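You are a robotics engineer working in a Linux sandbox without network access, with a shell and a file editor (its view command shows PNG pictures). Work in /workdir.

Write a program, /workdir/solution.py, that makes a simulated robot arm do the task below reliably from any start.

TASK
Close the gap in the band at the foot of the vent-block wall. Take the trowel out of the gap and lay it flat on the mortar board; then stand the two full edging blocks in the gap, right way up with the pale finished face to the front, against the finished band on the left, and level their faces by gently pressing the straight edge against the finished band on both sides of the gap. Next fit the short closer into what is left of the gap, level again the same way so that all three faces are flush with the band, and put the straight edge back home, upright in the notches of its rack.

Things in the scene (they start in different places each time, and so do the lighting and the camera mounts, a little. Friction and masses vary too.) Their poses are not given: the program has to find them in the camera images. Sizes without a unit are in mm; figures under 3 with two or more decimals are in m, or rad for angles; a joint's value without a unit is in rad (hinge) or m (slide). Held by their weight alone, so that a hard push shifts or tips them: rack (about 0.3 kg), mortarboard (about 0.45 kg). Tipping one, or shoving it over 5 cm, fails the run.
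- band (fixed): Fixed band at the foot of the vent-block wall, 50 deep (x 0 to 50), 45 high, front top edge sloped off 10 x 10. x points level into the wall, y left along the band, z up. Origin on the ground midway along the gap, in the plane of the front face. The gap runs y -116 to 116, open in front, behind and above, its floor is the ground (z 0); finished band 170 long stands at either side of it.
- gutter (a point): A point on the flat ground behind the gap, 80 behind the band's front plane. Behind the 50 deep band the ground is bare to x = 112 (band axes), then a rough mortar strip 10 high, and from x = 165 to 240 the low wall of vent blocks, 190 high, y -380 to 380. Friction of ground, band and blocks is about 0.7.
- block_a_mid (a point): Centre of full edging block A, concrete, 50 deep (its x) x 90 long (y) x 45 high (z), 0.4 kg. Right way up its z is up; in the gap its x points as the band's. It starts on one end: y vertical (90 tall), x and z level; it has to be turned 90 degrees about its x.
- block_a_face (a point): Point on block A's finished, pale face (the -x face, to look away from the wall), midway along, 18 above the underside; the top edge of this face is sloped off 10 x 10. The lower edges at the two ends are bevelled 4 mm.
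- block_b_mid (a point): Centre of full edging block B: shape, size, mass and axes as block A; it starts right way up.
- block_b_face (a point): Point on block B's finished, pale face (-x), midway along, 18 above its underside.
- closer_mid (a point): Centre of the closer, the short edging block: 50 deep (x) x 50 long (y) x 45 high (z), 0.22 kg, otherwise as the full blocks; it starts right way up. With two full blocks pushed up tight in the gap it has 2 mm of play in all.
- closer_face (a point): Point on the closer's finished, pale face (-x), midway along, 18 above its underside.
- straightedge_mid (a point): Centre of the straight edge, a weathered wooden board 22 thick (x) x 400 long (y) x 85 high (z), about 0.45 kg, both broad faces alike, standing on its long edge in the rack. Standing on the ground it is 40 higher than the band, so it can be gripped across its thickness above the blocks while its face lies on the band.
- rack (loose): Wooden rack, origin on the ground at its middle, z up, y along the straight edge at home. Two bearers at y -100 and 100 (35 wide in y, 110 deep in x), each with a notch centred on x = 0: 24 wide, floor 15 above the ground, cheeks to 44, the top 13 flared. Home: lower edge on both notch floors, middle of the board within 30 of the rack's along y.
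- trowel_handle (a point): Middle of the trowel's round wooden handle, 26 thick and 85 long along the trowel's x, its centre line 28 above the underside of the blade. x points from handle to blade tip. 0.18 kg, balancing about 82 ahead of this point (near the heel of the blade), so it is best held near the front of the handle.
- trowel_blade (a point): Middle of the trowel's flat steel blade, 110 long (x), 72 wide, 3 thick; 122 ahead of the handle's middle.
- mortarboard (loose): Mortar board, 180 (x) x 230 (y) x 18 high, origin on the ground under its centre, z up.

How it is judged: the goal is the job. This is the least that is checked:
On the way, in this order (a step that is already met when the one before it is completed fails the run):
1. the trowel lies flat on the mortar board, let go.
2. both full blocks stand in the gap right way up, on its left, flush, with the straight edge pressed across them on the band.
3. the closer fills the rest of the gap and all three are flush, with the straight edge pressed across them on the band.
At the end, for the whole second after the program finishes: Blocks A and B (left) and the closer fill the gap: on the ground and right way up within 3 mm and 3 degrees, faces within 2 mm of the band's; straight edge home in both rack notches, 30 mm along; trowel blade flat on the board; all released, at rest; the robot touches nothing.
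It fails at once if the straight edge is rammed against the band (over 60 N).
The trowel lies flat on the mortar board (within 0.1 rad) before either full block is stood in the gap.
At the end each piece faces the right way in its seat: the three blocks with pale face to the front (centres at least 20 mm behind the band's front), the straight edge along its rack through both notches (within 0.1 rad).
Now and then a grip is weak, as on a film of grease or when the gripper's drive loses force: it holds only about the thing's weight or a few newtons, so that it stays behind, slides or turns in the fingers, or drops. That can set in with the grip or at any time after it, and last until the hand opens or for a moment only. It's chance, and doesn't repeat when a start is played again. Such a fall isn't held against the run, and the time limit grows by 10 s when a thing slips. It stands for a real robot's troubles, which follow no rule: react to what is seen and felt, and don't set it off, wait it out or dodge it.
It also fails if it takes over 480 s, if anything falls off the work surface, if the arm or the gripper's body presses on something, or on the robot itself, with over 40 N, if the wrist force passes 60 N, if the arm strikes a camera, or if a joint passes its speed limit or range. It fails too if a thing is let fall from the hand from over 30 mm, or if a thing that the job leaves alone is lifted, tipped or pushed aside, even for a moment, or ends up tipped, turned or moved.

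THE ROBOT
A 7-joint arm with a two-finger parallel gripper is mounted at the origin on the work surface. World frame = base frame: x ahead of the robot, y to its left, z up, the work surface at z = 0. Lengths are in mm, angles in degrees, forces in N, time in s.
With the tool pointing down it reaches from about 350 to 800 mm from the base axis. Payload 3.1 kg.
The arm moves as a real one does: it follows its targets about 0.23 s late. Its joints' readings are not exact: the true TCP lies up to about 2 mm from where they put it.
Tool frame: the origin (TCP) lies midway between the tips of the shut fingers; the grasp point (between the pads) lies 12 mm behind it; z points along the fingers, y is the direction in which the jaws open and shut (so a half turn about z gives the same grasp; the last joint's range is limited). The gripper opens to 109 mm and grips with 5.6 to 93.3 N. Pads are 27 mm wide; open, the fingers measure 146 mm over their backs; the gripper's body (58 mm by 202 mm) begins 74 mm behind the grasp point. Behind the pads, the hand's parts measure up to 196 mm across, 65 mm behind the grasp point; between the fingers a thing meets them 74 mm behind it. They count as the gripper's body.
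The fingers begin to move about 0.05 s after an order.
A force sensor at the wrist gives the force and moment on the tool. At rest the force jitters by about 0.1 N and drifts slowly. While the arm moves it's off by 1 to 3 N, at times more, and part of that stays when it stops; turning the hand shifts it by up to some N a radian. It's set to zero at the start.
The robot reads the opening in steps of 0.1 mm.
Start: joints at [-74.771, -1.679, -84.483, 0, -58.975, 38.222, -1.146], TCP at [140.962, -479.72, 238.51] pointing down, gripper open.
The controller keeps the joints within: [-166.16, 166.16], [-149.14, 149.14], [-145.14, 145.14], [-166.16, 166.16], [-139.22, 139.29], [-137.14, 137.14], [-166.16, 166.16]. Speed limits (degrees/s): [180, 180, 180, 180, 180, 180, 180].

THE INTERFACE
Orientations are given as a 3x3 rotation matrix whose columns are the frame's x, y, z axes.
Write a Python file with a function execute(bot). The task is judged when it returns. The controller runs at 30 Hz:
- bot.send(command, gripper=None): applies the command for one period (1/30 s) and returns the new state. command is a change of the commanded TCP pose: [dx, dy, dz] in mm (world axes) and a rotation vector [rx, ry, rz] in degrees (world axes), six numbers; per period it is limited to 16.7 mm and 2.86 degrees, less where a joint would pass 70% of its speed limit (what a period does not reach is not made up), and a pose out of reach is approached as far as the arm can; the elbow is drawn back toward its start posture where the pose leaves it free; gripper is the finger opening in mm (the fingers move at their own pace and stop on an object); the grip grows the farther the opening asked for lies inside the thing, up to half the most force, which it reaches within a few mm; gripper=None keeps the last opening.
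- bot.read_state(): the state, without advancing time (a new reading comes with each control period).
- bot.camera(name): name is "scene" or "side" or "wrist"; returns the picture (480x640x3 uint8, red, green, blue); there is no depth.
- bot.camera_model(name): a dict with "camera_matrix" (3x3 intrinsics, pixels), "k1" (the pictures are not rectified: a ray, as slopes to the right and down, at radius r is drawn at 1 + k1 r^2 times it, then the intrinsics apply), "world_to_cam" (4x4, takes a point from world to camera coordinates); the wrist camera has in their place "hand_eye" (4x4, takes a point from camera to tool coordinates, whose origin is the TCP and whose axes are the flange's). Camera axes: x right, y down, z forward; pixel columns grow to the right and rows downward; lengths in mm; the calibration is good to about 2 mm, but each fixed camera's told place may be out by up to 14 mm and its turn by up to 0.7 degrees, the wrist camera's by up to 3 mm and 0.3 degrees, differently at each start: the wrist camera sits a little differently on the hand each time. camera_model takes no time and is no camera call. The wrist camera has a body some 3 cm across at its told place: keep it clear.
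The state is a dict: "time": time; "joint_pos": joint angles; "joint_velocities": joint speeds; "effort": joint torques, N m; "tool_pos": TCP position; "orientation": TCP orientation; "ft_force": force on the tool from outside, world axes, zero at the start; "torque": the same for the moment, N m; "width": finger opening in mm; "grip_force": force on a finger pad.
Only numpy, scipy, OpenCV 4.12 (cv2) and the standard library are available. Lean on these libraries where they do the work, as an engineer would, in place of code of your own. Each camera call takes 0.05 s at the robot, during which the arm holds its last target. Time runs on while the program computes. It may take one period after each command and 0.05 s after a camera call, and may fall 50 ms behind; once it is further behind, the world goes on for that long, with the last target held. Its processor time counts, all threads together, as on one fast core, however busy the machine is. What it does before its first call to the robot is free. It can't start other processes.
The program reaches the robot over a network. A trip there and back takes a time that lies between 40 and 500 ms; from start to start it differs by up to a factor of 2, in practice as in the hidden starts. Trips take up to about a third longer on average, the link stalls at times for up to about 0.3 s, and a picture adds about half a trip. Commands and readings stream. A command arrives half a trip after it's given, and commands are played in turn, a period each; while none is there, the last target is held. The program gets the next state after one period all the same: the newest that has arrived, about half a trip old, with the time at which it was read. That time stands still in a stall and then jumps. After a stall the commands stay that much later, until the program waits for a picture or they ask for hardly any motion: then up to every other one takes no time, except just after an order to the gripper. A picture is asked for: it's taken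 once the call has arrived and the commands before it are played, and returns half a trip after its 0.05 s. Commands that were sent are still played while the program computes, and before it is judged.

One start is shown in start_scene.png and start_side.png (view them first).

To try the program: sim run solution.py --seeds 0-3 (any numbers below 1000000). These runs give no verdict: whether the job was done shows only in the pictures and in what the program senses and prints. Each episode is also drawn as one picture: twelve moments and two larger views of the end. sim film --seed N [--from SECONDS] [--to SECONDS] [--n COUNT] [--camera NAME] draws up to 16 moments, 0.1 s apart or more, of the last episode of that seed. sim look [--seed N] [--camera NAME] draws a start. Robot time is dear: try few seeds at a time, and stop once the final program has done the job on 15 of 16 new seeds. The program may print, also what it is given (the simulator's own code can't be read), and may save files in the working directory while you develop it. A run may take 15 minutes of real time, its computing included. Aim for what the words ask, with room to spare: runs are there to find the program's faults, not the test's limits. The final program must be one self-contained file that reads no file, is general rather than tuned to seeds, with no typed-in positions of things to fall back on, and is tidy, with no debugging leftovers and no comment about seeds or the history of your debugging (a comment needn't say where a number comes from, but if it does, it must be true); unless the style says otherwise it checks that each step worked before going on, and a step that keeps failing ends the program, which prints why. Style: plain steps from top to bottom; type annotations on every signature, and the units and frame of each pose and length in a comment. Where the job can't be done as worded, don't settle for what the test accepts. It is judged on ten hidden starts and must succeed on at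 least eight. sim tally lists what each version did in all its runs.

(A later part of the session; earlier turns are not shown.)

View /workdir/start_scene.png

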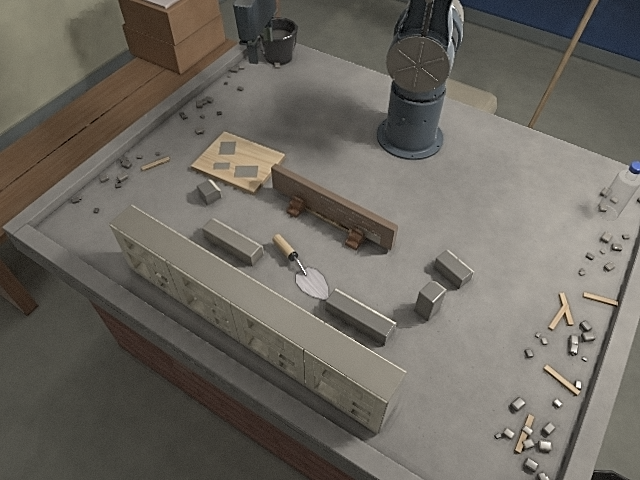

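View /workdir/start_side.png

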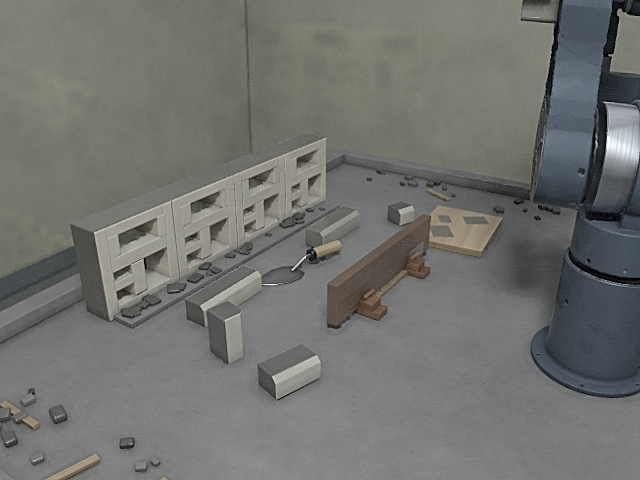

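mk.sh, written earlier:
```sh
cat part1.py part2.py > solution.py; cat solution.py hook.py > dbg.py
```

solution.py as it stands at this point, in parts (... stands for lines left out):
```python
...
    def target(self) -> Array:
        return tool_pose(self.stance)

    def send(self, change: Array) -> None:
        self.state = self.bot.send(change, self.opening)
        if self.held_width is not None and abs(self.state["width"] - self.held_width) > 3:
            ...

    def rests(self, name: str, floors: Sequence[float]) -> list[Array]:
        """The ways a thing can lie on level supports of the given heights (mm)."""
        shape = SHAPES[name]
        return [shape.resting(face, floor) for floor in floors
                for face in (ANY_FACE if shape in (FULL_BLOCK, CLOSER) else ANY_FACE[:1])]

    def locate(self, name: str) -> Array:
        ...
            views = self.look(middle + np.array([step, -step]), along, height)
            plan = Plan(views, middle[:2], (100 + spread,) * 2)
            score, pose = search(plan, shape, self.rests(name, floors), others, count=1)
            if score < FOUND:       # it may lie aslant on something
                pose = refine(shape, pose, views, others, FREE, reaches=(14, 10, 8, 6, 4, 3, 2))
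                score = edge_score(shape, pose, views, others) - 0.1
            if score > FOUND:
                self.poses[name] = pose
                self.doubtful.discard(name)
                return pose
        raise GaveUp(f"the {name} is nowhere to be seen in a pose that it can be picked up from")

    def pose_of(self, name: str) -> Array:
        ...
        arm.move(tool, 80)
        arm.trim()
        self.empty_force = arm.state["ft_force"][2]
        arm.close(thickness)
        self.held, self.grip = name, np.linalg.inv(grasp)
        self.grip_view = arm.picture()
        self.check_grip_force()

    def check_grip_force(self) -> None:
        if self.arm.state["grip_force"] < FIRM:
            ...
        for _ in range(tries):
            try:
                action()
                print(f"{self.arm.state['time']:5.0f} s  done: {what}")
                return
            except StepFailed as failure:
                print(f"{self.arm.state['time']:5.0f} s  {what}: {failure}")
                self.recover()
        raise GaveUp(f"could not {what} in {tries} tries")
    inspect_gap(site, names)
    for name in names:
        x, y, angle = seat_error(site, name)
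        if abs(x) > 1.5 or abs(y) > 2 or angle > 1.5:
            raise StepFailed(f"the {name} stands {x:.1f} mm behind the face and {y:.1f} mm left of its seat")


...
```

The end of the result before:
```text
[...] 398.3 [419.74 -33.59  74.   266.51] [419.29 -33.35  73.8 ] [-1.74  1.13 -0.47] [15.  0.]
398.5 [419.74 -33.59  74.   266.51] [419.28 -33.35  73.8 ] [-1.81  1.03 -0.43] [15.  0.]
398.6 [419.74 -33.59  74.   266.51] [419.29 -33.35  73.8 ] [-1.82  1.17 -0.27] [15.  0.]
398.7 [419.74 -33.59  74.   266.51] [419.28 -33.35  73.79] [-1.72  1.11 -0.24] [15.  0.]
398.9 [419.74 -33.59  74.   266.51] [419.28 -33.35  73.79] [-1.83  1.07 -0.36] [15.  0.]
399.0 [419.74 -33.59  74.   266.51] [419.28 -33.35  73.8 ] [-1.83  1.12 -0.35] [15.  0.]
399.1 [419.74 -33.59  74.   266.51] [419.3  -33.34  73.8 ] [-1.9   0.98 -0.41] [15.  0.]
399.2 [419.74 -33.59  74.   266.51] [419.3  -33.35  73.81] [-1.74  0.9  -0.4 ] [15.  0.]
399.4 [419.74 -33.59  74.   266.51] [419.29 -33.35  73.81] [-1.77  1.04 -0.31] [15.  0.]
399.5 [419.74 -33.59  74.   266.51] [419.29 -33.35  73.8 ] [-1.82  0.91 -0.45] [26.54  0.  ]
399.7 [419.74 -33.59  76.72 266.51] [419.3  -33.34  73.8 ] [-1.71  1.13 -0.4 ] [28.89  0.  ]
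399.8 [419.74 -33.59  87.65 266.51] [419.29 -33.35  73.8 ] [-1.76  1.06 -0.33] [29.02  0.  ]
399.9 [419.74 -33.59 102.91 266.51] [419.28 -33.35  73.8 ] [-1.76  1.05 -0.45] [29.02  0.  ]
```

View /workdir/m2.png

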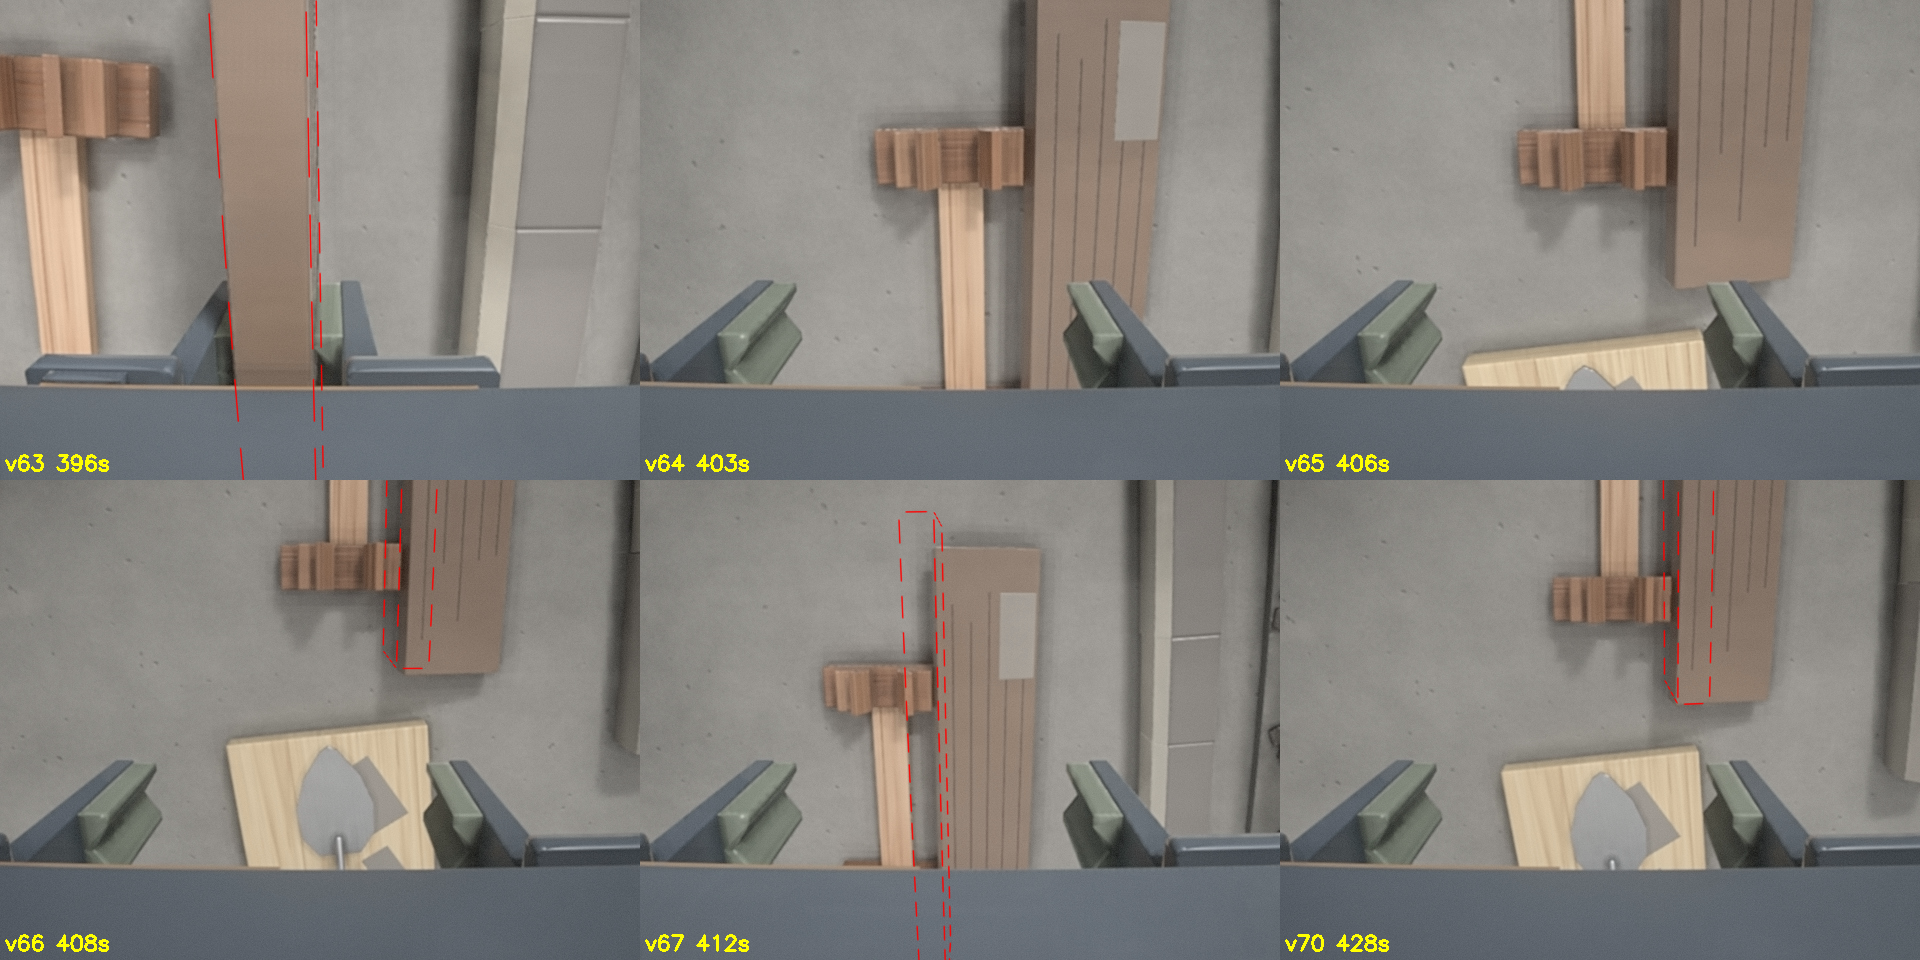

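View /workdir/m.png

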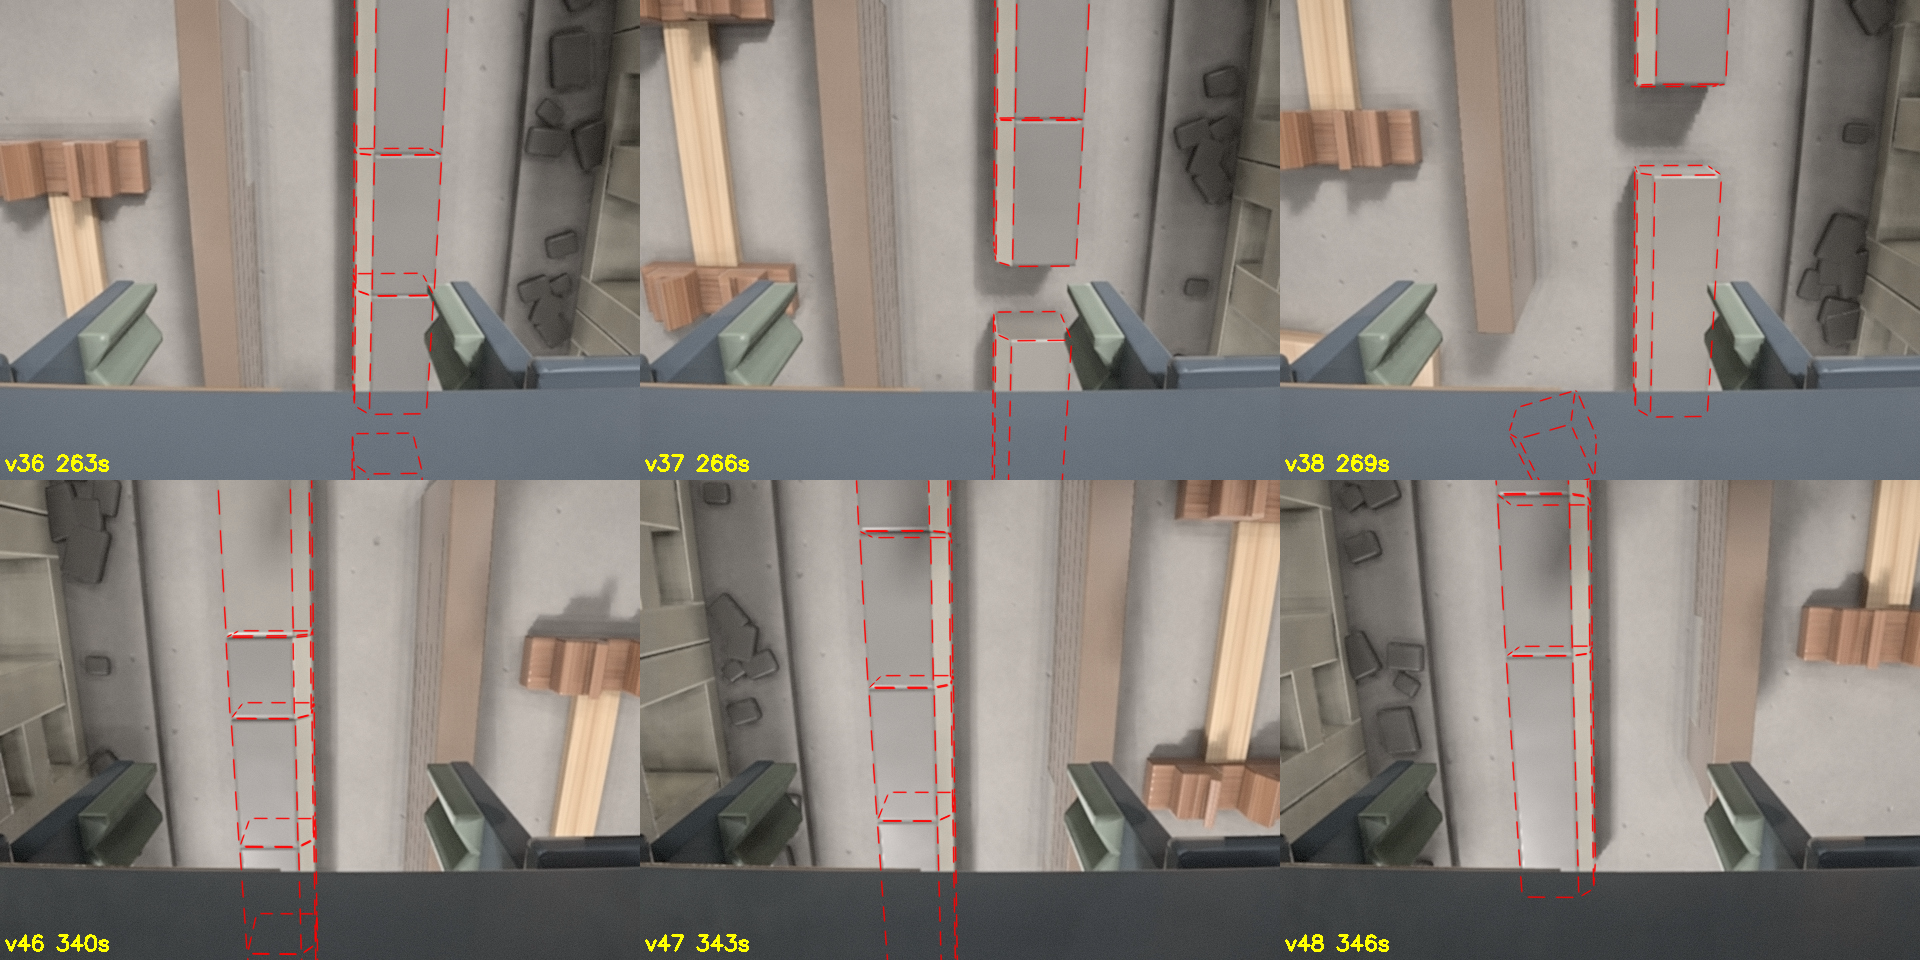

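```bash
cd /workdir; python3 - <<'E'
s=open('part2.py').read()
def rep(a,b):
    global s
    assert s.count(a)==1,(a,s.count(a)); s=s.replace(a,b)
rep('''        arm.close(thickness)
        self.held, self.grip = name, np.linalg.inv(grasp)
        self.grip_view = arm.picture()
        self.check_grip_force()
''','''        for regrips_left in (2, 1, 0):
            arm.close(thickness)
            self.held, self.grip, self.grip_view = name, np.linalg.inv(grasp), arm.picture()
            if arm.state["grip_force"] >= FIRM or not regrips_left:
                break
            arm.report(f"weak grip on the {name} ({arm.state['grip_force']:.0f} N), gripping again")
            arm.open(opening)
        self.check_grip_force()
''')
rep('''    def send(self''','''    def report(self, text: str) -> None:
        print(f"{self.state['time']:4.0f} s  {text}")

    def send(self''')
rep('''print(f"{self.arm.state['time']:5.0f} s  done: {what}")''','''self.arm.report(f"done: {what}")''')
rep('''print(f"{self.arm.state['time']:5.0f} s  {what}: {failure}")''','''self.arm.report(f"failed to {what}: {failure}")''')
rep('''        shape = SHAPES[name]
        return [shape.resting(face, floor) for floor in floors
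                for face in (ANY_FACE if shape in (FULL_BLOCK, CLOSER) else ANY_FACE[:1])]''','''        shape = SHAPES[name]
        faces = {TROWEL: [np.eye(4)], STRAIGHT_EDGE: [np.eye(4), turn("y", 90)]}.get(shape, ANY_FACE)
        return [shape.resting(face, floor) for floor in floors for face in faces]''')
rep('''            if score < FOUND:       # it may lie aslant on something
                pose = refine(shape, pose, views, others, FREE, reaches=(14, 10, 8, 6, 4, 3, 2))
                score = edge_score(shape, pose, views, others) - 0.1
            if score > FOUND:
''','''            if score < FOUND:       # it may lie aslant on something; a freer fit has to match better
                pose = refine(shape, pose, views, others, FREE, reaches=(14, 10, 8, 6, 4, 3, 2))
                score = edge_score(shape, pose, views, others) - 0.1
            if shape is STRAIGHT_EDGE and (pose[2, 2] < 0.98 or score < FOUND + 0.1):
                continue
            if score > FOUND:
''')
rep('''        raise GaveUp(f"the {name} is nowhere to be seen in a pose that it can be picked up from")''','''        raise GaveUp(f"the {name} is lost, or has fallen so that the hand cannot pick it up")''')
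rep('''        if abs(x) > 1.5 or abs(y) > 2 or angle > 1.5:
            raise StepFailed(f"the {name} stands {x:.1f} mm behind the face and {y:.1f} mm left of its seat")''','''        site.arm.report(f"{name}: {x:+.1f} mm behind the band's face, {y:+.1f} mm left of its seat, {angle:.1f} deg")
        if abs(x) > 1.5 or abs(y) > 2 or angle > 1.5:
            raise StepFailed(f"the {name} is not flush in its seat")''')
open('part2.py','w').write(s)
E
sh mk.sh; awk 'length>120{print FILENAME": "FNR": "length}' solution.py; sed -n '/^# -* moving/,$p' solution.py | head -400
```

```bash
cd /workdir; sed -n '/^# -* moving/,$p' solution.py | tail -n +401
```

```text
# ---------------------------------------------------------------- moving
# The jaws stay level throughout, so a tool pose is also written as five numbers, a "stance":
# TCP x, y, z (mm, world), heading of the tool's x axis, and tilt about the jaws' axis (degrees).

RATE = 30           # control periods a second
PAD = 12.0          # from the grasp point to the TCP, mm
WRIST = 370.0       # from the TCP back to the last bending joint, mm (fitted to joint readings)
TRAVEL = 140.0      # TCP height at which the empty hand clears every loose thing, mm
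OPEN = 108.0        # finger opening, mm
SPARE = 14.0        # how much wider than a thing the fingers open around it, mm


def tool_pose(stance: Array) -> Array:
    return shift(*stance[:3]) @ turn("z", stance[3]) @ turn("x", 180) @ turn("y", stance[4])


def stance_of(tool: Array) -> Array:
    """Stance of a tool pose, with the heading that lies within the last joint's turn."""
    yaw = heading(tool[:3, 1]) + 90
    middle = heading(apply(tool, (0, 0, -WRIST))) + 180
    tilt = np.degrees(np.arctan2(tool[2, 0], -tool[2, 2]))
    return np.array([*tool[:3, 3], middle + (yaw - middle + 180) % 360 - 180, tilt])


def twist(tool: Array) -> float:
    """Roughly how far the last joint is from the middle of its range at this tool pose, degrees."""
    return abs(stance_of(tool)[3] - heading(apply(tool, (0, 0, -WRIST))) - 180)


def reachable(tool: Array) -> bool:
    return 350 < np.linalg.norm(apply(tool, (0, 0, -WRIST))[:2]) < 780 and twist(tool) < 145


def raised(tool: Array, height: float) -> Array:
    return shift(z=height) @ tool


def grasp_pose(point: Array, jaws: Array, approach: Array = -UP) -> Array:
    """Tool pose with the grasp point at point (mm), given the tool's y and z axes, all in one frame."""
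    pose = np.eye(4)
    pose[:3, :3] = np.column_stack([np.cross(jaws, approach), jaws, approach])
    pose[:3, 3] = point + PAD * approach
    return pose


@functools.lru_cache
def hand_shape(opening: float) -> Shape:
    """Fingers, body, camera and wrist at the given opening, mm, tool frame."""
    fingers = [box((-13.5, 13.5), (side * opening / 2, side * (opening / 2 + 18.5)), (-77, 0)) for side in (-1, 1)]
    return Shape(*fingers, box((-14, 14), (-98, 98), (-86, -77)), box((-29, 29), (-101, 101), (-190, -86)),
                 box((-103, -29), (-37, 4), (-196, -156)), box((-50, 50), (-50, 50), (-WRIST, -190)))


def clearance(movers: Sequence[Placed], others: Sequence[Placed]) -> float:
    """Least distance between any of the movers and any of the others, mm."""
    least = np.inf
    for (shape, pose), (other, where) in itertools.product(movers, others):
        between = relative(where, pose)
        gap = other.distance(apply(between, shape.outline)).min()
        least = min(least, gap)
        if least > 0 and gap < 50:
            least = min(least, shape.distance(apply(np.linalg.inv(between), other.outline)).min())
    return float(least)


class Arm:
    """Streams smooth moves to the robot and watches the wrist force and the fingers meanwhile."""

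    def __init__(self, bot: Any) -> None:
        self.bot = bot
        self.state = bot.read_state()
        self.model = dict(bot.camera_model("wrist"))
        self.stance = stance_of(self.tool())        # the target sent last
        self.opening = OPEN                         # the finger opening asked for, mm
        self.held_width: float | None = None        # finger opening on the thing in the hand, mm

    def tool(self) -> Array:
        """The measured tool pose."""
        pose = shift(*self.state["tool_pos"])
        pose[:3, :3] = self.state["orientation"]
        return pose

    def target(self) -> Array:
        return tool_pose(self.stance)

    def report(self, text: str) -> None:
        print(f"{self.state['time']:4.0f} s  {text}")

    def send(self, change: Array) -> None:
        self.state = self.bot.send(change, self.opening)
        if self.held_width is not None and abs(self.state["width"] - self.held_width) > 3:
            self.held_width = None
            raise StepFailed("it slipped from the fingers")

    def step(self, stance: Array) -> None:
        """Send one period's move to the stance."""
        change = offset(self.target(), tool_pose(stance))
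        self.stance = stance
        self.send(change)

    def wait(self, seconds: float) -> None:
        for _ in range(round(seconds * RATE)):
            self.send(np.zeros(6))

    def move(self, tool: Array, speed: float = 420.0) -> None:
        """Move to a tool pose at a top speed in mm/s; go back and fail if the hand runs into something."""
        start, goal = self.stance, stance_of(tool)
        distance, angle = np.linalg.norm((goal - start)[:3]), np.abs(goal - start)[3:] @ (1, 1.8)
        seconds = max(1.57 * distance / speed, 1.57 * angle / 80, np.sqrt(distance / 200), np.sqrt(angle / 60))
        limit = max(25, np.linalg.norm(self.state["ft_force"]) + 10)       # N
        for phase in np.linspace(0, np.pi, int(np.ceil(seconds * RATE)) + 1)[1:]:
            self.step(start + (goal - start) * (1 - np.cos(phase)) / 2)
            if np.linalg.norm(self.state["ft_force"]) > limit:
                self.yield_to_contact()
                raise StepFailed("the hand ran into something")

    def yield_to_contact(self) -> None:
        """Take the target back to where the TCP is, so that it stops pushing."""
        for point in np.linspace(self.stance[:3], self.state["tool_pos"], 4)[1:]:
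            self.step(np.r_[point, self.stance[3:]])

    def settle(self) -> None:
        """Wait until the arm has come to rest at its target."""
        quiet = 0
        for period in range(3 * RATE):
            self.send(np.zeros(6))
            there = np.abs(offset(self.tool(), self.target())).max() < 1.2 or period > 1.2 * RATE
            quiet = quiet + 1 if there and np.abs(self.state["joint_velocities"]).max() < 0.25 else 0
            if quiet >= 3:
                return

    def trim(self, tolerance: float = 0.5) -> None:
        """Settle, then cancel what is left between the measured pose and the target if it passes the tolerance (mm)."""
        self.settle()
        error = offset(self.tool(), self.target())
        if np.abs(error[:3]).max() > 25:
            raise GaveUp("the arm does not reach its target")
        if np.abs(error * (1, 1, 1, 3, 3, 3)).max() > tolerance:
            for _ in range(8):
                self.send(error / 8)
            self.wait(0.6)
            self.settle()

    def wrench(self) -> Array:
        """Force (N) and moment (N m) on the tool, world axes."""
        return np.r_[self.state["ft_force"], self.state["torque"]]

    def resting_wrench(self) -> Array:
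        self.settle()
        readings = []
        for _ in range(5):
            self.send(np.zeros(6))
            readings.append(self.wrench())
        return np.mean(readings, axis=0)

    def feel(self, direction: Array, distance: float, brisk: float = 0.0, force: float = 4.0) -> bool:
        """Creep so many mm along a world direction until something resists with the force (N); True if it did.

        The first brisk mm, where no contact is expected, are taken faster.
        """
        zero = self.resting_wrench()
        speeds = [5.5] * int(brisk / 5.5 * RATE) + [3.0] * int((distance - brisk) / 3.0 * RATE)     # mm/s
        for speed in speeds + [0.0] * (RATE * 2 // 3):
            self.step(self.stance + np.r_[direction, 0, 0] * speed / RATE)
            if (zero - self.wrench())[:3] @ direction > force:
                self.yield_to_contact()
                self.wait(0.4)
                return True
        return False

    def open(self, opening: float) -> None:
        self.held_width, self.opening = None, opening
        for _ in range(3 * RATE):
            self.send(np.zeros(6))
            if abs(self.state["width"] - opening) < 1.5:
                return

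    def close(self, thickness: float) -> None:
        """Grip a thing of the given thickness, mm."""
        self.opening = thickness - 7
        widths = []
        for _ in range(3 * RATE):
            self.send(np.zeros(6))
            widths.append(self.state["width"])
            if len(widths) > 10 and np.ptp(widths[-10:]) < 0.25 and widths[-1] < thickness + 3:
                break
        if abs(widths[-1] - thickness) > 3:
            raise StepFailed(f"the fingers closed to {widths[-1]:.0f} mm, not {thickness:.0f} mm")
        self.held_width = widths[-1]

    def picture(self) -> View:
        self.settle()
        picture = self.bot.camera("wrist")
        self.send(np.zeros(6))
        return View(picture, self.tool(), self.state["width"], self.model)

    def travel(self, tool: Array) -> None:
        """Take the empty hand to a tool pose by way of the travelling height."""
        if np.linalg.norm(tool[:2, 3] - self.stance[:2]) > 20 or angle_of(relative(self.target(), tool)) > 5:
            height = TRAVEL + max(abs(self.stance[4]), abs(stance_of(tool)[4]))     # a leaning hand hangs lower
            self.move(raised(self.target(), max(height - self.stance[2], 0)))
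            self.move(raised(tool, max(height - tool[2, 3], 0)))
        self.move(tool, 150)


def offset(start: Array, goal: Array) -> Array:
    """The move from one pose to another: mm, then a rotation vector in degrees, world axes."""
    spin = Rotation.from_matrix(goal[:3, :3] @ start[:3, :3].T).as_rotvec(degrees=True)
    return np.r_[goal[:3, 3] - start[:3, 3], spin]


# ---------------------------------------------------------------- the things, and handling them

SHAPES = {"band": BAND, "wall": WALL, "rack": RACK, "mortar board": MORTAR_BOARD, "straight edge": STRAIGHT_EDGE,
          "trowel": TROWEL, "block A": FULL_BLOCK, "block B": FULL_BLOCK, "closer": CLOSER}
FOUND = 0.45        # least score of a match that is believed
SURVEYED = (520, 0), (280, 540)     # middle and half size (x, y) of what the survey covers, mm, world
FIRM = 42.0         # least force on a pad of a sound grip, N
ON_END = [turn("x", 90), turn("x", -90)]
ANY_FACE = [np.eye(4), *ON_END, turn("x", 180), turn("y", 90), turn("y", -90)]


def thickness_at(name: str, grasp: Array) -> float:
    """A thing's size between the jaws at a grasp in its own frame, mm; the trowel is held by its handle."""
    return float(np.ptp(SHAPES[name].parts[0] @ grasp[:3, 1]))


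class Site:
    """What is known of the things on the work surface, and the skills to look at them and move them."""

    def __init__(self, arm: Arm) -> None:
        self.arm = arm
        self.poses: dict[str, Array] = {}
        self.doubtful: set[str] = set()     # things to look at again before they are taken
        self.held = ""                  # name of the thing in the hand
        self.grip = np.eye(4)           # its pose in the tool frame
        self.grip_view: View | None = None      # how it looked when the fingers closed
        self.empty_force = 0.0          # upward wrist force just before that, N

    def others(self, *names: str) -> list[Placed]:
        return [(SHAPES[name], pose) for name, pose in self.poses.items() if name not in names]

    def in_band(self, name: str) -> Array:
        """A thing's pose in the band frame."""
        return relative(self.poses["band"], self.poses[name])

    def survey(self) -> list[View]:
        """Pictures of the arm's whole working area, out along one line and back with the hand turned about."""
        self.arm.opening = OPEN
        views = []
        for x, yaw, ys in ((420, 90, np.linspace(-375, 375, 6)), (580, 270, np.linspace(300, -330, 5))):
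            for y in ys:    # TCP, mm, world
                self.arm.travel(tool_pose(np.array([x, y, 300, yaw, 0])))
                if not views:
                    self.arm.trim()
                views.append(self.arm.picture())
        return views

    def look(self, spots: Array, along: Array, height: float = TRAVEL + 10) -> list[View]:
        """Pictures with the camera above each spot (mm, world), the tool's x axis along or against a direction.

        The hand stays on the robot's side of the wall.
        """
        mount = self.arm.model["hand_eye"][:3, 3] + (35, 0, 0)      # mm, tool frame: the camera looks a little ahead
        band, plans = self.poses["band"], []
        for yaw in heading(along) + np.array([0, 180]):
            level = tool_pose(np.array([0, 0, height, yaw, 0]))
            tools = [shift(*(spot - apply(level, mount))[:2]) @ level for spot in spots]
            tools = [shift(*band[:2, 0] * min(60 - relative(band, tool)[0, 3], 0)) @ tool for tool in tools]
            for order in (tools, tools[::-1]):
                effort = np.abs(stance_of(order[0]) - self.arm.stance) @ (1, 1, 0, 4, 0)
                plans.append((sum(not reachable(tool) for tool in order), effort, order))
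        views = []
        for tool in min(plans, key=lambda plan: plan[:2])[2]:
            self.arm.move(raised(self.arm.target(), max(TRAVEL - self.arm.stance[2], 0)))
            self.arm.opening = OPEN
            self.arm.travel(tool)
            views.append(self.arm.picture())
        return views

    def rests(self, name: str, floors: Sequence[float]) -> list[Array]:
        """The ways a thing can lie on level supports of the given heights (mm)."""
        shape = SHAPES[name]
        faces = {TROWEL: [np.eye(4)], STRAIGHT_EDGE: [np.eye(4), turn("y", 90)]}.get(shape, ANY_FACE)
        return [shape.resting(face, floor) for floor in floors for face in faces]

    def locate(self, name: str) -> Array:
        """Look closely at a thing where it was last known to be; if it is not there, search around that place."""
        shape, others = SHAPES[name], self.others(name)
        floors = {TROWEL: (0, 18), STRAIGHT_EDGE: (0, 15)}.get(shape, (0,))
        # The two close views: to either side, toward either end, and the TCP's height, mm.
        aside, spread, height = {TROWEL: (45, 45, 200), STRAIGHT_EDGE: (45, 150, 240)}.get(shape, (105, 25, 150))
        for radius in (0, 110, 200):
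            if radius:
                floors = {TROWEL: (0, 18, 45), STRAIGHT_EDGE: floors}.get(shape, (0, 18, 45))
                spot = self.poses[name][:3, 3]
                views = self.look(spot + radius * np.array([(-0.5, -1, 0), (-0.5, 0, 0), (-0.5, 1, 0), (0, 0.5, 0)]),
                                  np.array([0, 1, 0]), 300)
                plan = Plan(views, spot[:2], (radius + 150,) * 2)
                score, pose = search(plan, shape, self.rests(name, floors), others)
                if score < 0.8 * FOUND:
                    continue
                self.poses[name] = pose
            pose = self.poses[name]
            middle = apply(pose, (shape.corners.max(0) + shape.corners.min(0)) / 2)
            along = pose[:3, 0] if shape is TROWEL else np.cross(UP, pose[:3, 0])
            along = along / np.linalg.norm(along) if np.linalg.norm(along) > 0.5 else pose[:3, 1]
            step = aside * np.cross(UP, along) - spread * along
            views = self.look(middle + np.array([step, -step]), along, height)
            plan = Plan(views, middle[:2], (100 + spread,) * 2)
            score, pose = search(plan, shape, self.rests(name, floors), others, count=1)
            if score < FOUND:       # it may lie aslant on something; a freer fit has to match better
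                pose = refine(shape, pose, views, others, FREE, reaches=(14, 10, 8, 6, 4, 3, 2))
                score = edge_score(shape, pose, views, others) - 0.1
            if shape is STRAIGHT_EDGE and (pose[2, 2] < 0.98 or score < FOUND + 0.1):
                continue
            if score > FOUND:
                self.poses[name] = pose
                self.doubtful.discard(name)
                return pose
        raise GaveUp(f"the {name} is lost, or has fallen so that the hand cannot pick it up")

    def pose_of(self, name: str) -> Array:
        """A thing's pose, after a fresh look if there is doubt about it."""
        return self.locate(name) if name in self.doubtful else self.poses[name]

    def take(self, name: str, grasp: Array) -> None:
        """Grip a thing; grasp is the tool's pose in the thing's frame."""
        arm, tool, thickness = self.arm, self.poses[name] @ grasp, thickness_at(name, grasp)
        opening = min(thickness + SPARE, OPEN)
        if clearance([(hand_shape(opening), tool)], self.others(name)) < 0:
            raise GaveUp(f"there is no room for the hand at the {name}")
        if np.linalg.norm(arm.stance[:2] - tool[:2, 3]) > 5 or arm.stance[2] >= TRAVEL:
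            arm.opening = opening
            arm.travel(tool @ shift(z=-55))
            arm.open(opening)
            arm.trim(2)
        arm.move(tool, 80)
        arm.trim()
        self.empty_force = arm.state["ft_force"][2]
        for regrips_left in (2, 1, 0):
            arm.close(thickness)
            self.held, self.grip, self.grip_view = name, np.linalg.inv(grasp), arm.picture()
            if arm.state["grip_force"] >= FIRM or not regrips_left:
                break
            arm.report(f"weak grip on the {name} ({arm.state['grip_force']:.0f} N), gripping again")
            arm.open(opening)
        self.check_grip_force()

    def check_grip_force(self) -> None:
        if self.arm.state["grip_force"] < FIRM:
            raise StepFailed(f"the fingers grip with only {self.arm.state['grip_force']:.0f} N")

    def check_grip(self) -> None:
        """Fail if the lifted thing does not hang on the wrist, or if the camera shows it moved in the fingers."""
        shape, view = SHAPES[self.held], self.arm.picture()
        same_tilt = abs(view.tool[2, 0] - self.grip_view.tool[2, 0]) < 0.1     # tilting shifts the force's zero
        if same_tilt and self.empty_force - self.arm.state["ft_force"][2] < 0.8:
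            raise StepFailed("its weight is not on the hand")
        drop, likeness = slippage(shape, self.grip, self.grip_view, view)
        # Few of the closer's edges are in sight, while the trowel's blade shows plainly.
        if likeness < {CLOSER: 0.15, TROWEL: 0.45}.get(shape, 0.3) or (abs(drop) > 7 and likeness > 0.45):
            raise StepFailed("it moved in the fingers")

    def tool_for(self, pose: Array) -> Array:
        """The tool pose that puts the held thing at the given pose."""
        return pose @ np.linalg.inv(self.grip)

    def lowest_route(self, end: Array) -> list[Array]:
        """Stances of a level route, straight or with one corner, on which the held thing clears everything."""
        shape, others = SHAPES[self.held], self.others(self.held)
        hand, start = hand_shape(round(self.arm.state["width"])), self.arm.stance
        routes = [[start, end]]
        if np.linalg.norm((end - start)[:2]) > 150:
            shares = sorted(itertools.product((-0.3, 0.1, 0.5, 0.9, 1.3), (0.2, 0.5, 0.8)),
                            key=lambda share: abs(share[0] - share[1]))     # of the way in x and in y
            routes += [[start, start + (end - start) * (x, y, 0, 0.5, 0.5), end] for x, y in shares]
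        best, least = routes[0], np.inf
        for route in routes:
            path = [tool_pose(stance * (1, 1, 0, 1, 1)) for a, b in zip(route, route[1:])
                    for stance in np.linspace(a, b, int(np.abs(b - a) @ (1, 1, 0, 2, 2) / 20) + 2)]
            height = max(start[2] + 8, end[2] + 8,
                         *(10 - apply(tool @ self.grip, shape.corners)[:, 2].min() for tool in path))
            for tool in path:
                while height < least - 10 and clearance(
                        [(hand, raised(tool, height)), (shape, raised(tool, height) @ self.grip)], others) < 6:
                    height += 4
            if height < least - 10 and all(reachable(tool_pose(corner)) for corner in route[1:-1]):
                best, least = route, height
        return [np.r_[stance[:2], least, stance[3:]] for stance in best]

    def carry(self, goal: Array) -> None:
        """Lift the held thing and carry it to above its goal pose, checking the grip where it could be set down."""
        arm, shape = self.arm, SHAPES[self.held]
        lifted, *corners, arrived = map(tool_pose, self.lowest_route(stance_of(self.tool_for(goal))))
        arm.move(lifted, 100)
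        self.check_grip()
        self.check_grip_force()
        for corner in corners:
            arm.move(corner, 200)
```

```text
            if clearance([(shape, shape.resting(corner @ self.grip))], self.others(self.held)) > 5:
                self.check_grip()
        arm.move(arrived, 200)
        self.check_grip()
        arm.trim(2)

    def lower(self, goal: Array, margin: float = 12.0) -> None:
        """Lower the held thing onto the support under its goal pose, feeling for it over the last margin mm."""
        arm, tool = self.arm, self.tool_for(goal)
        height = float(np.clip(arm.stance[2] - tool[2, 3], 3, margin))
        arm.move(raised(tool, height), 60)
        if not arm.feel(-UP, height + 5, brisk=height - 4):
            raise StepFailed("no support was felt under it")
        if arm.state["tool_pos"][2] > tool[2, 3] + 8:
            raise StepFailed("it came down on something")

    def release(self, back: float = 50.0) -> None:
        """Let go, and draw the fingers back along themselves by so many mm."""
        arm = self.arm
        if self.held:
            self.poses[self.held], self.held = arm.tool() @ self.grip, ""
        arm.open(min(arm.state["width"] + SPARE, OPEN))
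        arm.move(arm.target() @ shift(z=-back), 120)

    def recover(self) -> None:
        """After a failed try: set down whatever is still in the fingers, and get the hand clear."""
        arm = self.arm
        arm.held_width = None
        if self.held:
            self.poses[self.held] = arm.tool() @ self.grip
        self.doubtful |= {name for name in self.poses
                          if SHAPES[name].distance(relative(self.poses[name], arm.tool())[:3, 3]) < 120}
        for _ in range(2):
            if np.linalg.norm(arm.state["ft_force"]) > 12:
                arm.yield_to_contact()
            arm.settle()
        if self.held and arm.state["width"] > arm.opening + 2:
            height = apply(arm.target() @ self.grip, SHAPES[self.held].corners)[:, 2].min()
            if arm.state["ft_force"][2] < 4:    # N; more means that it already bears on something
                arm.feel(-UP, max(height + 2, 0), brisk=max(height - 20, 0), force=7)
        else:
            self.held = ""
        if arm.stance[2] < TRAVEL or self.held:
            self.release()

    def attempt(self, what: str, action: Callable[[], None], tries: int = 6) -> None:
        """Run one step of the job, recovering from failed tries."""
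        for _ in range(tries):
            try:
                action()
                self.arm.report(f"done: {what}")
                return
            except StepFailed as failure:
                self.arm.report(f"failed to {what}: {failure}")
                self.recover()
        raise GaveUp(f"could not {what} in {tries} tries")


# ---------------------------------------------------------------- the steps of the job

PROUD = 5.0         # how far before the band's face a block is set, for the straight edge to push it back, mm
SEATS = {"block B": GAP - 45, "block A": GAP - 135, "closer": 26 - GAP}     # centres' y, mm, band frame
PRESS = 16.0        # force of the straight edge on the band, N


def find_everything(site: Site) -> None:
    """Survey the work surface, find each thing, and correct the wrist camera's mount on the way."""
    views, poses, model = site.survey(), site.poses, site.arm.model
    told = model["hand_eye"]
    poses.clear()

    def find(plan: Plan, name: str, rests: Sequence[Array]) -> None:
        score, poses[name] = search(plan, SHAPES[name], rests, site.others(), count=3)
        if score < 0.8 * FOUND:
            raise StepFailed(f"the {name} was not found")
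        if score < 0.75 and SHAPES[name] is FULL_BLOCK or name == "closer":
            site.doubtful.add(name)

    def agree() -> None:
        names = [name for name in poses if name not in ("wall", "rack", "trowel")]
        for _ in range(2):
            model["hand_eye"] = calibrate([(SHAPES[name], poses[name]) for name in names], views, told)
            poses.update({name: refine(SHAPES[name], poses[name], views, reaches=(3,)) for name in names})

    plan = Plan(views, *SURVEYED)
    find(plan, "straight edge", [shift(z=57.5)])
    find(plan, "mortar board", [np.eye(4)])
    agree()
    poses["rack"] = refine(RACK_FEET, poses["straight edge"] @ shift(z=-57.5), views, reaches=(16, 10, 6, 4, 2))
    plan = Plan(views, *SURVEYED)
    find(plan, "band", [np.eye(4)])
    poses["wall"] = poses["band"] = refit_band(poses["band"], views, ())
    find(plan, "trowel", [shift(z=28)])
    find(plan, "block B", [shift(z=22.5)])
    find(plan, "block A", [shift(z=45) @ face for face in ON_END])
    find(plan, "closer", [shift(z=22.5)])
    agree()
    if poses["band"][:2, 0] @ poses["band"][:2, 3] < 0:
        raise StepFailed("the band was seen facing away from the robot")


def move_trowel(site: Site) -> None:
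    """Lay the trowel along the mortar board, holding it at the front of its handle."""
    pose, board = site.pose_of("trowel"), site.poses["mortar board"]
    if not trowel_on_board(site):
        options = []
        for side, yaw in itertools.product((1, -1), (90, -90)):
            grasp = grasp_pose(np.array([22.0, 0, 0]), np.array([0.0, side, 0]))    # trowel frame
            goal = board @ turn("z", yaw) @ shift(-72, 0, 18 + 28)
            if reachable(pose @ grasp) and reachable(goal @ grasp):
                swing = abs(stance_of(pose @ grasp)[3] - stance_of(goal @ grasp)[3])
                options.append((swing + 30 * (side < 0), grasp, goal))      # better with the blade in the picture
        if not options:
            raise GaveUp("the trowel is out of reach")
        _, grasp, goal = min(options, key=lambda option: option[0])
        site.take("trowel", grasp)
        site.carry(goal)
        site.lower(goal)
        site.release()
        site.locate("trowel")
    if not trowel_on_board(site):
        raise StepFailed("the trowel does not lie on the board")


def trowel_on_board(site: Site) -> bool:
    blade = apply(relative(site.poses["mortar board"], site.poses["trowel"]), TROWEL.parts[1])
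    return bool(np.all(np.abs(blade[:, :2]) < (90, 115)) and abs(blade[:, 2].min() - 18) < 3)


def has_room(site: Site, name: str, pose: Array, grasp: Array, room: float) -> bool:
    """Whether the hand can come to a grasp (block frame) on a block at the pose with so many mm to spare."""
    hand = hand_shape(min(thickness_at(name, grasp) + SPARE, OPEN))
    tool = pose @ grasp
    stops = [tool, tool @ shift(z=-55), raised(tool @ shift(z=-55), 50)]
    return (all(map(reachable, stops)) and apply(tool, hand.corners)[:, 2].min() > 4
            and all(clearance([(hand, stop)], site.others(name)) > room for stop in stops))


def setting_grasps(site: Site, name: str, pose: Array) -> list[Array]:
    """The best grasps (block frame) from above, on front and back, of a block right way up at the pose."""
    for room, height in itertools.product((3, 0.5), (4, 10, 16)):       # mm; height above the block's centre
        grasps = [grasp_pose(height * UP, np.array([side, 0.0, 0])) for side in (1, -1)]
        if grasps := [grasp for grasp in grasps if has_room(site, name, pose, grasp, room)]:
            break
    return grasps


def rearrangements(site: Site, name: str, pose: Array, tip: bool) -> Iterator[tuple[Array, Array]]:
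    """Grasps (block frame) of a block at the pose, each with a clear pose nearby to set it down in.

    With tip, the block gets a quarter turn toward right way up: it is taken with the hand leaning one way
    and set down with it leaning the other. Without, it is moved upright.
    """
    shape, level = SHAPES[name], levelled(pose)
    up = np.rint(level[2, :3])      # this and the following directions are in the block frame
    if tip:
        new_up = UP if up[2] == 0 else np.array([0.0, 1, 0])
        jaws = np.cross(new_up, up)
        level = level @ nudge(np.eye(4), np.r_[0, 0, 0, 90 * jaws])
        grasps = [grasp_pose(5 * (up + new_up), side * jaws, -up * np.cos(lean) - new_up * np.sin(lean))
                  for lean in np.radians((45, 35, 55, 25)) for side in (1, -1)]
    else:
        grasps = [grasp_pose(height * up, side * jaws, -up)
                  for height in (4, 16) for jaws in np.eye(3)[up == 0] for side in (1, -1)]
    steps = sorted(itertools.product(range(-80, 81, 40), (0, -40, 40, -80, 80, -160, 160, -240, 240, -320, 320),
                                     range(-60, 61, 30)), key=np.linalg.norm)   # x, y (mm, world), heading
    for room, grasp in itertools.product((10, 1), grasps):
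        for x, y, yaw in steps if has_room(site, name, pose, grasp, room) else ():
            goal = shape.resting(nudge(level, np.array([x, y, 0, 0, 0, yaw])))
            if (abs(goal[1, 3]) < SURVEYED[1][1] - 110 and clearance([(shape, goal)], site.others(name)) > 30
                    and has_room(site, name, goal, grasp, 8)):
                yield grasp, goal


def take_block(site: Site, name: str) -> None:
    """Take a block from above by its front and back, first turning it right way up or moving it clear if need be."""
    for _ in range(5):
        pose = site.pose_of(name)
        upright = pose[2, 2] > 0.9
        if upright and (grasps := setting_grasps(site, name, pose)):
            grasp = min(grasps, key=lambda g: abs(stance_of(pose @ g)[3] - site.arm.stance[3]))
            site.take(name, grasp)
            return
        turns = () if upright else rearrangements(site, name, pose, tip=True)
        moves = ((grasp, goal) for grasp, goal in rearrangements(site, name, pose, tip=False)
                 if (setting_grasps(site, name, goal) if upright else any(rearrangements(site, name, goal, tip=True))))
        grasp, goal = next(itertools.chain(turns, moves), (None, None))
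        if grasp is None:
            raise GaveUp(f"there is no room for the hand at the {name}")
        site.take(name, grasp)
        site.carry(goal)
        site.lower(goal, margin=40)
        site.release(55)
        site.doubtful.add(name)
    raise StepFailed("it will not stand right way up")


def inspect_gap(site: Site, names: Sequence[str]) -> None:
    """Look along the gap and measure the band and the named blocks in the same pictures."""
    poses = site.poses
    spots = apply(poses["band"], [(-15, y, 0) for y in (-110, 0, 110)])
    views = site.look(spots, poses["band"][:3, 1])
    poses["band"] = refit_band(poses["band"], views, site.others("band"))
    for name in names:
        shape, others = SHAPES[name], site.others(name)
        y = site.in_band(name)[1, 3]
        fits = [refine(shape, poses["band"] @ shift(25 - proud, y, 22.5), views, others, reaches=(4, 3, 2))
                for proud in (0, PROUD / 2, PROUD)]
        score, poses[name] = max(((edge_score(shape, fit, views, others), fit) for fit in fits), key=lambda f: f[0])
        if score < 0.8 * FOUND:
            site.locate(name)


def seat_error(site: Site, name: str) -> Array:
    """How far a block is from its seat: x, y (mm, band frame) and its turn about any axis (degrees)."""
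    error = relative(shift(25, SEATS[name], 22.5), site.in_band(name))
    return np.array([*error[:2, 3], angle_of(error) if abs(error[2, 3]) < 4 else 180])


def seated(site: Site, name: str) -> bool:
    """Whether a block stands in its seat, flush or proud, ready for the straight edge."""
    x, y, angle = seat_error(site, name)
    return bool(-PROUD - 6 < x < 1.5 and abs(y) < 2 and angle < 4)


def set_block(site: Site, name: str) -> None:
    """Stand a block in its seat, a little proud: from the front if there is room, else from above."""
    site.pose_of(name)
    if name == "closer" and seated(site, name):
        return
    take_block(site, name)
    seat = site.poses["band"] @ shift(25 - PROUD, SEATS[name], 22.5)
    beside, before = seat @ shift(0, -5, 0), seat @ shift(-62, -8, 0)
    movers = [mover for pose in (beside, before)
              for mover in ((SHAPES[name], pose), (hand_shape(50), raised(site.tool_for(pose), 4)))]
    if clearance(movers, site.others(name)) > 1:
        slide_in(site, before, beside)
    else:
        lower_in(site, seat)
    site.release()


def slide_in(site: Site, before: Array, beside: Array) -> None:
    """Take the held block by way of the two poses into the gap, push it up to its left neighbour, set it down."""
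    arm = site.arm
    site.carry(before)
    arm.move(raised(site.tool_for(before), 12), 80)
    if arm.feel(-UP, 8, brisk=8):
        raise StepFailed("it hangs too low in the fingers")
    arm.move(raised(site.tool_for(beside), 4), 60)
    if not arm.feel(site.poses["band"][:3, 1], 12, force=6):
        raise StepFailed("its neighbour on the left was not felt")
    if not arm.feel(-UP, 9, force=6):
        raise StepFailed("the ground was not felt")


def lower_in(site: Site, seat: Array) -> None:
    """Lower the held block between its neighbours into its seat, giving way sideways where its bevels touch."""
    arm, source, left = site.arm, site.poses[site.held], site.poses["band"][:3, 1]
    site.carry(seat)
    arm.move(raised(site.tool_for(seat), 50), 60)
    arm.trim()
    zero, floor = arm.resting_wrench(), site.tool_for(seat)[2, 3]
    for _ in range(18 * RATE):
        force, height = (arm.wrench() - zero)[:3], arm.stance[2] - floor
        if height < 12:
            site.lower(shift(*(arm.stance[:2] - site.tool_for(seat)[:2, 3])) @ seat)
            return
        sideways = np.clip(0.2 * (force @ left - np.clip(force @ left, -1, 1)), -1.5, 1.5)      # mm/s
        down = (3 if height > 38 else 9) * np.clip(1 - force[2] / 8, -1, 1)                     # mm/s
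        arm.step(arm.stance + np.r_[sideways * left - down * UP, 0, 0] / RATE)
    site.carry(source)
    site.lower(source)
    raise StepFailed("it jams in the gap")


def take_straight_edge(site: Site, depth: float) -> None:
    """Grip the straight edge at its middle, with the fingertips so many mm below its top."""
    pose = site.poses["straight edge"]
    grasps = [grasp_pose((42.5 - depth + PAD) * UP, np.array([side, 0.0, 0])) for side in (1, -1)]
    grasp = min(grasps, key=lambda g: abs(stance_of(pose @ g)[3] - site.arm.stance[3]))
    site.take("straight edge", grasp)


def aligned(pose: Array, like: Array) -> Array:
    """The pose or its half turn about z, whichever heads more like the other pose."""
    return pose if pose[:3, 0] @ like[:3, 0] > 0 else pose @ turn("z", 180)


def standing_place(site: Site) -> Array:
    """Pose of the straight edge standing on the ground before the gap, midway between band and rack."""
    rack_side = apply(site.in_band("rack"), RACK.corners)[:, 0].max()
    return aligned(site.poses["band"] @ shift((rack_side - 20) / 2, 0, 42.5), site.poses["straight edge"])


def press_on_band(site: Site) -> None:
    """Push the held straight edge up to the band and turn it until it bears on both sides of the gap."""
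    arm, band = site.arm, site.poses["band"]
    inward = band[:3, 0]
    before = aligned(band @ shift(-11 - PROUD - 7, 0, 42.5), site.poses["straight edge"])
    stand = standing_place(site)
    arm.move(raised(arm.target(), 4), 60)
    arm.move(raised(site.tool_for(before), 3), 60)
    site.check_grip()
    zero, start, steady = arm.resting_wrench(), arm.stance[:3], 0
    for _ in range(20 * RATE):
        wrench = arm.wrench() - zero
        push, moment = -wrench[:3] @ inward, wrench[5]      # N, N m
        gone = (arm.state["tool_pos"] - start) @ inward - PROUD - 7     # mm beyond the band's face as seen
        # The centre of pressure lies between the two lengths of band only if both of them bear.
        bears = abs(push - PRESS) < 3 and abs(moment) < 0.05 * push and gone > -3
        steady = steady + 1 if bears else 0
        if steady > 1.2 * RATE or gone > 8:
            break
        forward = np.clip(0.45 * (PRESS - push), -3.5, 3.5)         # mm/s
        spin = np.clip(0.5 * moment, -0.6, 0.6) * (push > 7)        # degrees/s
        arm.step(arm.stance + np.r_[forward * inward, spin, 0] / RATE)
    arm.move(shift(*(-18 * inward)) @ arm.target(), 40)
    arm.move(raised(site.tool_for(stand), 4), 80)
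    if steady <= 1.2 * RATE:
        raise StepFailed("the straight edge did not come to bear on both sides of the gap")
    site.lower(stand)


def fill_and_level(site: Site, names: Sequence[str]) -> None:
    """Set the named blocks that are not yet in their seats, level them with the straight edge, and check them."""
    for name in names:
        if not seated(site, name):
            site.attempt(f"set the {name}", functools.partial(set_block, site, name))
        if not seated(site, name):
            inspect_gap(site, [name])
        if not seated(site, name):
            raise StepFailed(f"the {name} is not in its seat")
    pose = site.pose_of("straight edge")
    if pose[2, 3] > 50 or abs(site.in_band("straight edge")[1, 3]) > 25:
        take_straight_edge(site, 62)
        site.carry(standing_place(site))
        site.lower(standing_place(site))
        site.release(0)
    take_straight_edge(site, 33)
    press_on_band(site)
    site.release()
    inspect_gap(site, names)
    for name in names:
        x, y, angle = seat_error(site, name)
        site.arm.report(f"{name}: {x:+.1f} mm behind the band's face, {y:+.1f} mm left of its seat, {angle:.1f} deg")
        if abs(x) > 1.5 or abs(y) > 2 or angle > 1.5:
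            raise StepFailed(f"the {name} is not flush in its seat")


def rack_straight_edge(site: Site) -> None:
    """Put the straight edge back into both notches of its rack."""
    poses = site.poses
    views = site.look(apply(poses["rack"], [(0, -100, 0), (0, 100, 0)]), poses["rack"][:3, 1])
    poses["rack"] = refine(RACK_FEET, poses["rack"], views, site.others("rack"), reaches=(10, 6, 4, 2))
    site.pose_of("straight edge")
    if not straight_edge_home(site):
        home = aligned(poses["rack"] @ shift(z=57.5), poses["straight edge"])
        take_straight_edge(site, 62)
        site.carry(home)
        site.arm.move(raised(site.tool_for(home), 38), 60)
        if site.arm.feel(-UP, 26, brisk=26, force=6):
            raise StepFailed("the straight edge caught on the rack's cheeks")
        site.lower(home)
        site.release(70)
        site.locate("straight edge")
    if not straight_edge_home(site):
        raise StepFailed("the straight edge does not stand in both notches")


def straight_edge_home(site: Site) -> bool:
    pose = relative(site.poses["rack"], site.poses["straight edge"])
    return bool(np.all(np.abs(pose[:3, 3] - (0, 0, 57.5)) < (4, 22, 3)) and abs(pose[0, 1]) < 0.04)


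def execute(bot: Any) -> None:
    cv2.setNumThreads(1)
    site = Site(Arm(bot))
    try:
        site.attempt("find everything", lambda: find_everything(site), tries=2)
        site.attempt("lay the trowel on the mortar board", lambda: move_trowel(site))
        site.attempt("set and level the full blocks", lambda: fill_and_level(site, ["block B", "block A"]))
        site.attempt("fit the closer and level all three", lambda: fill_and_level(site, list(SEATS)))
        site.attempt("put the straight edge home", lambda: rack_straight_edge(site))
    except (GaveUp, StepFailed) as reason:
        print(f"Stopped: {reason}")
```

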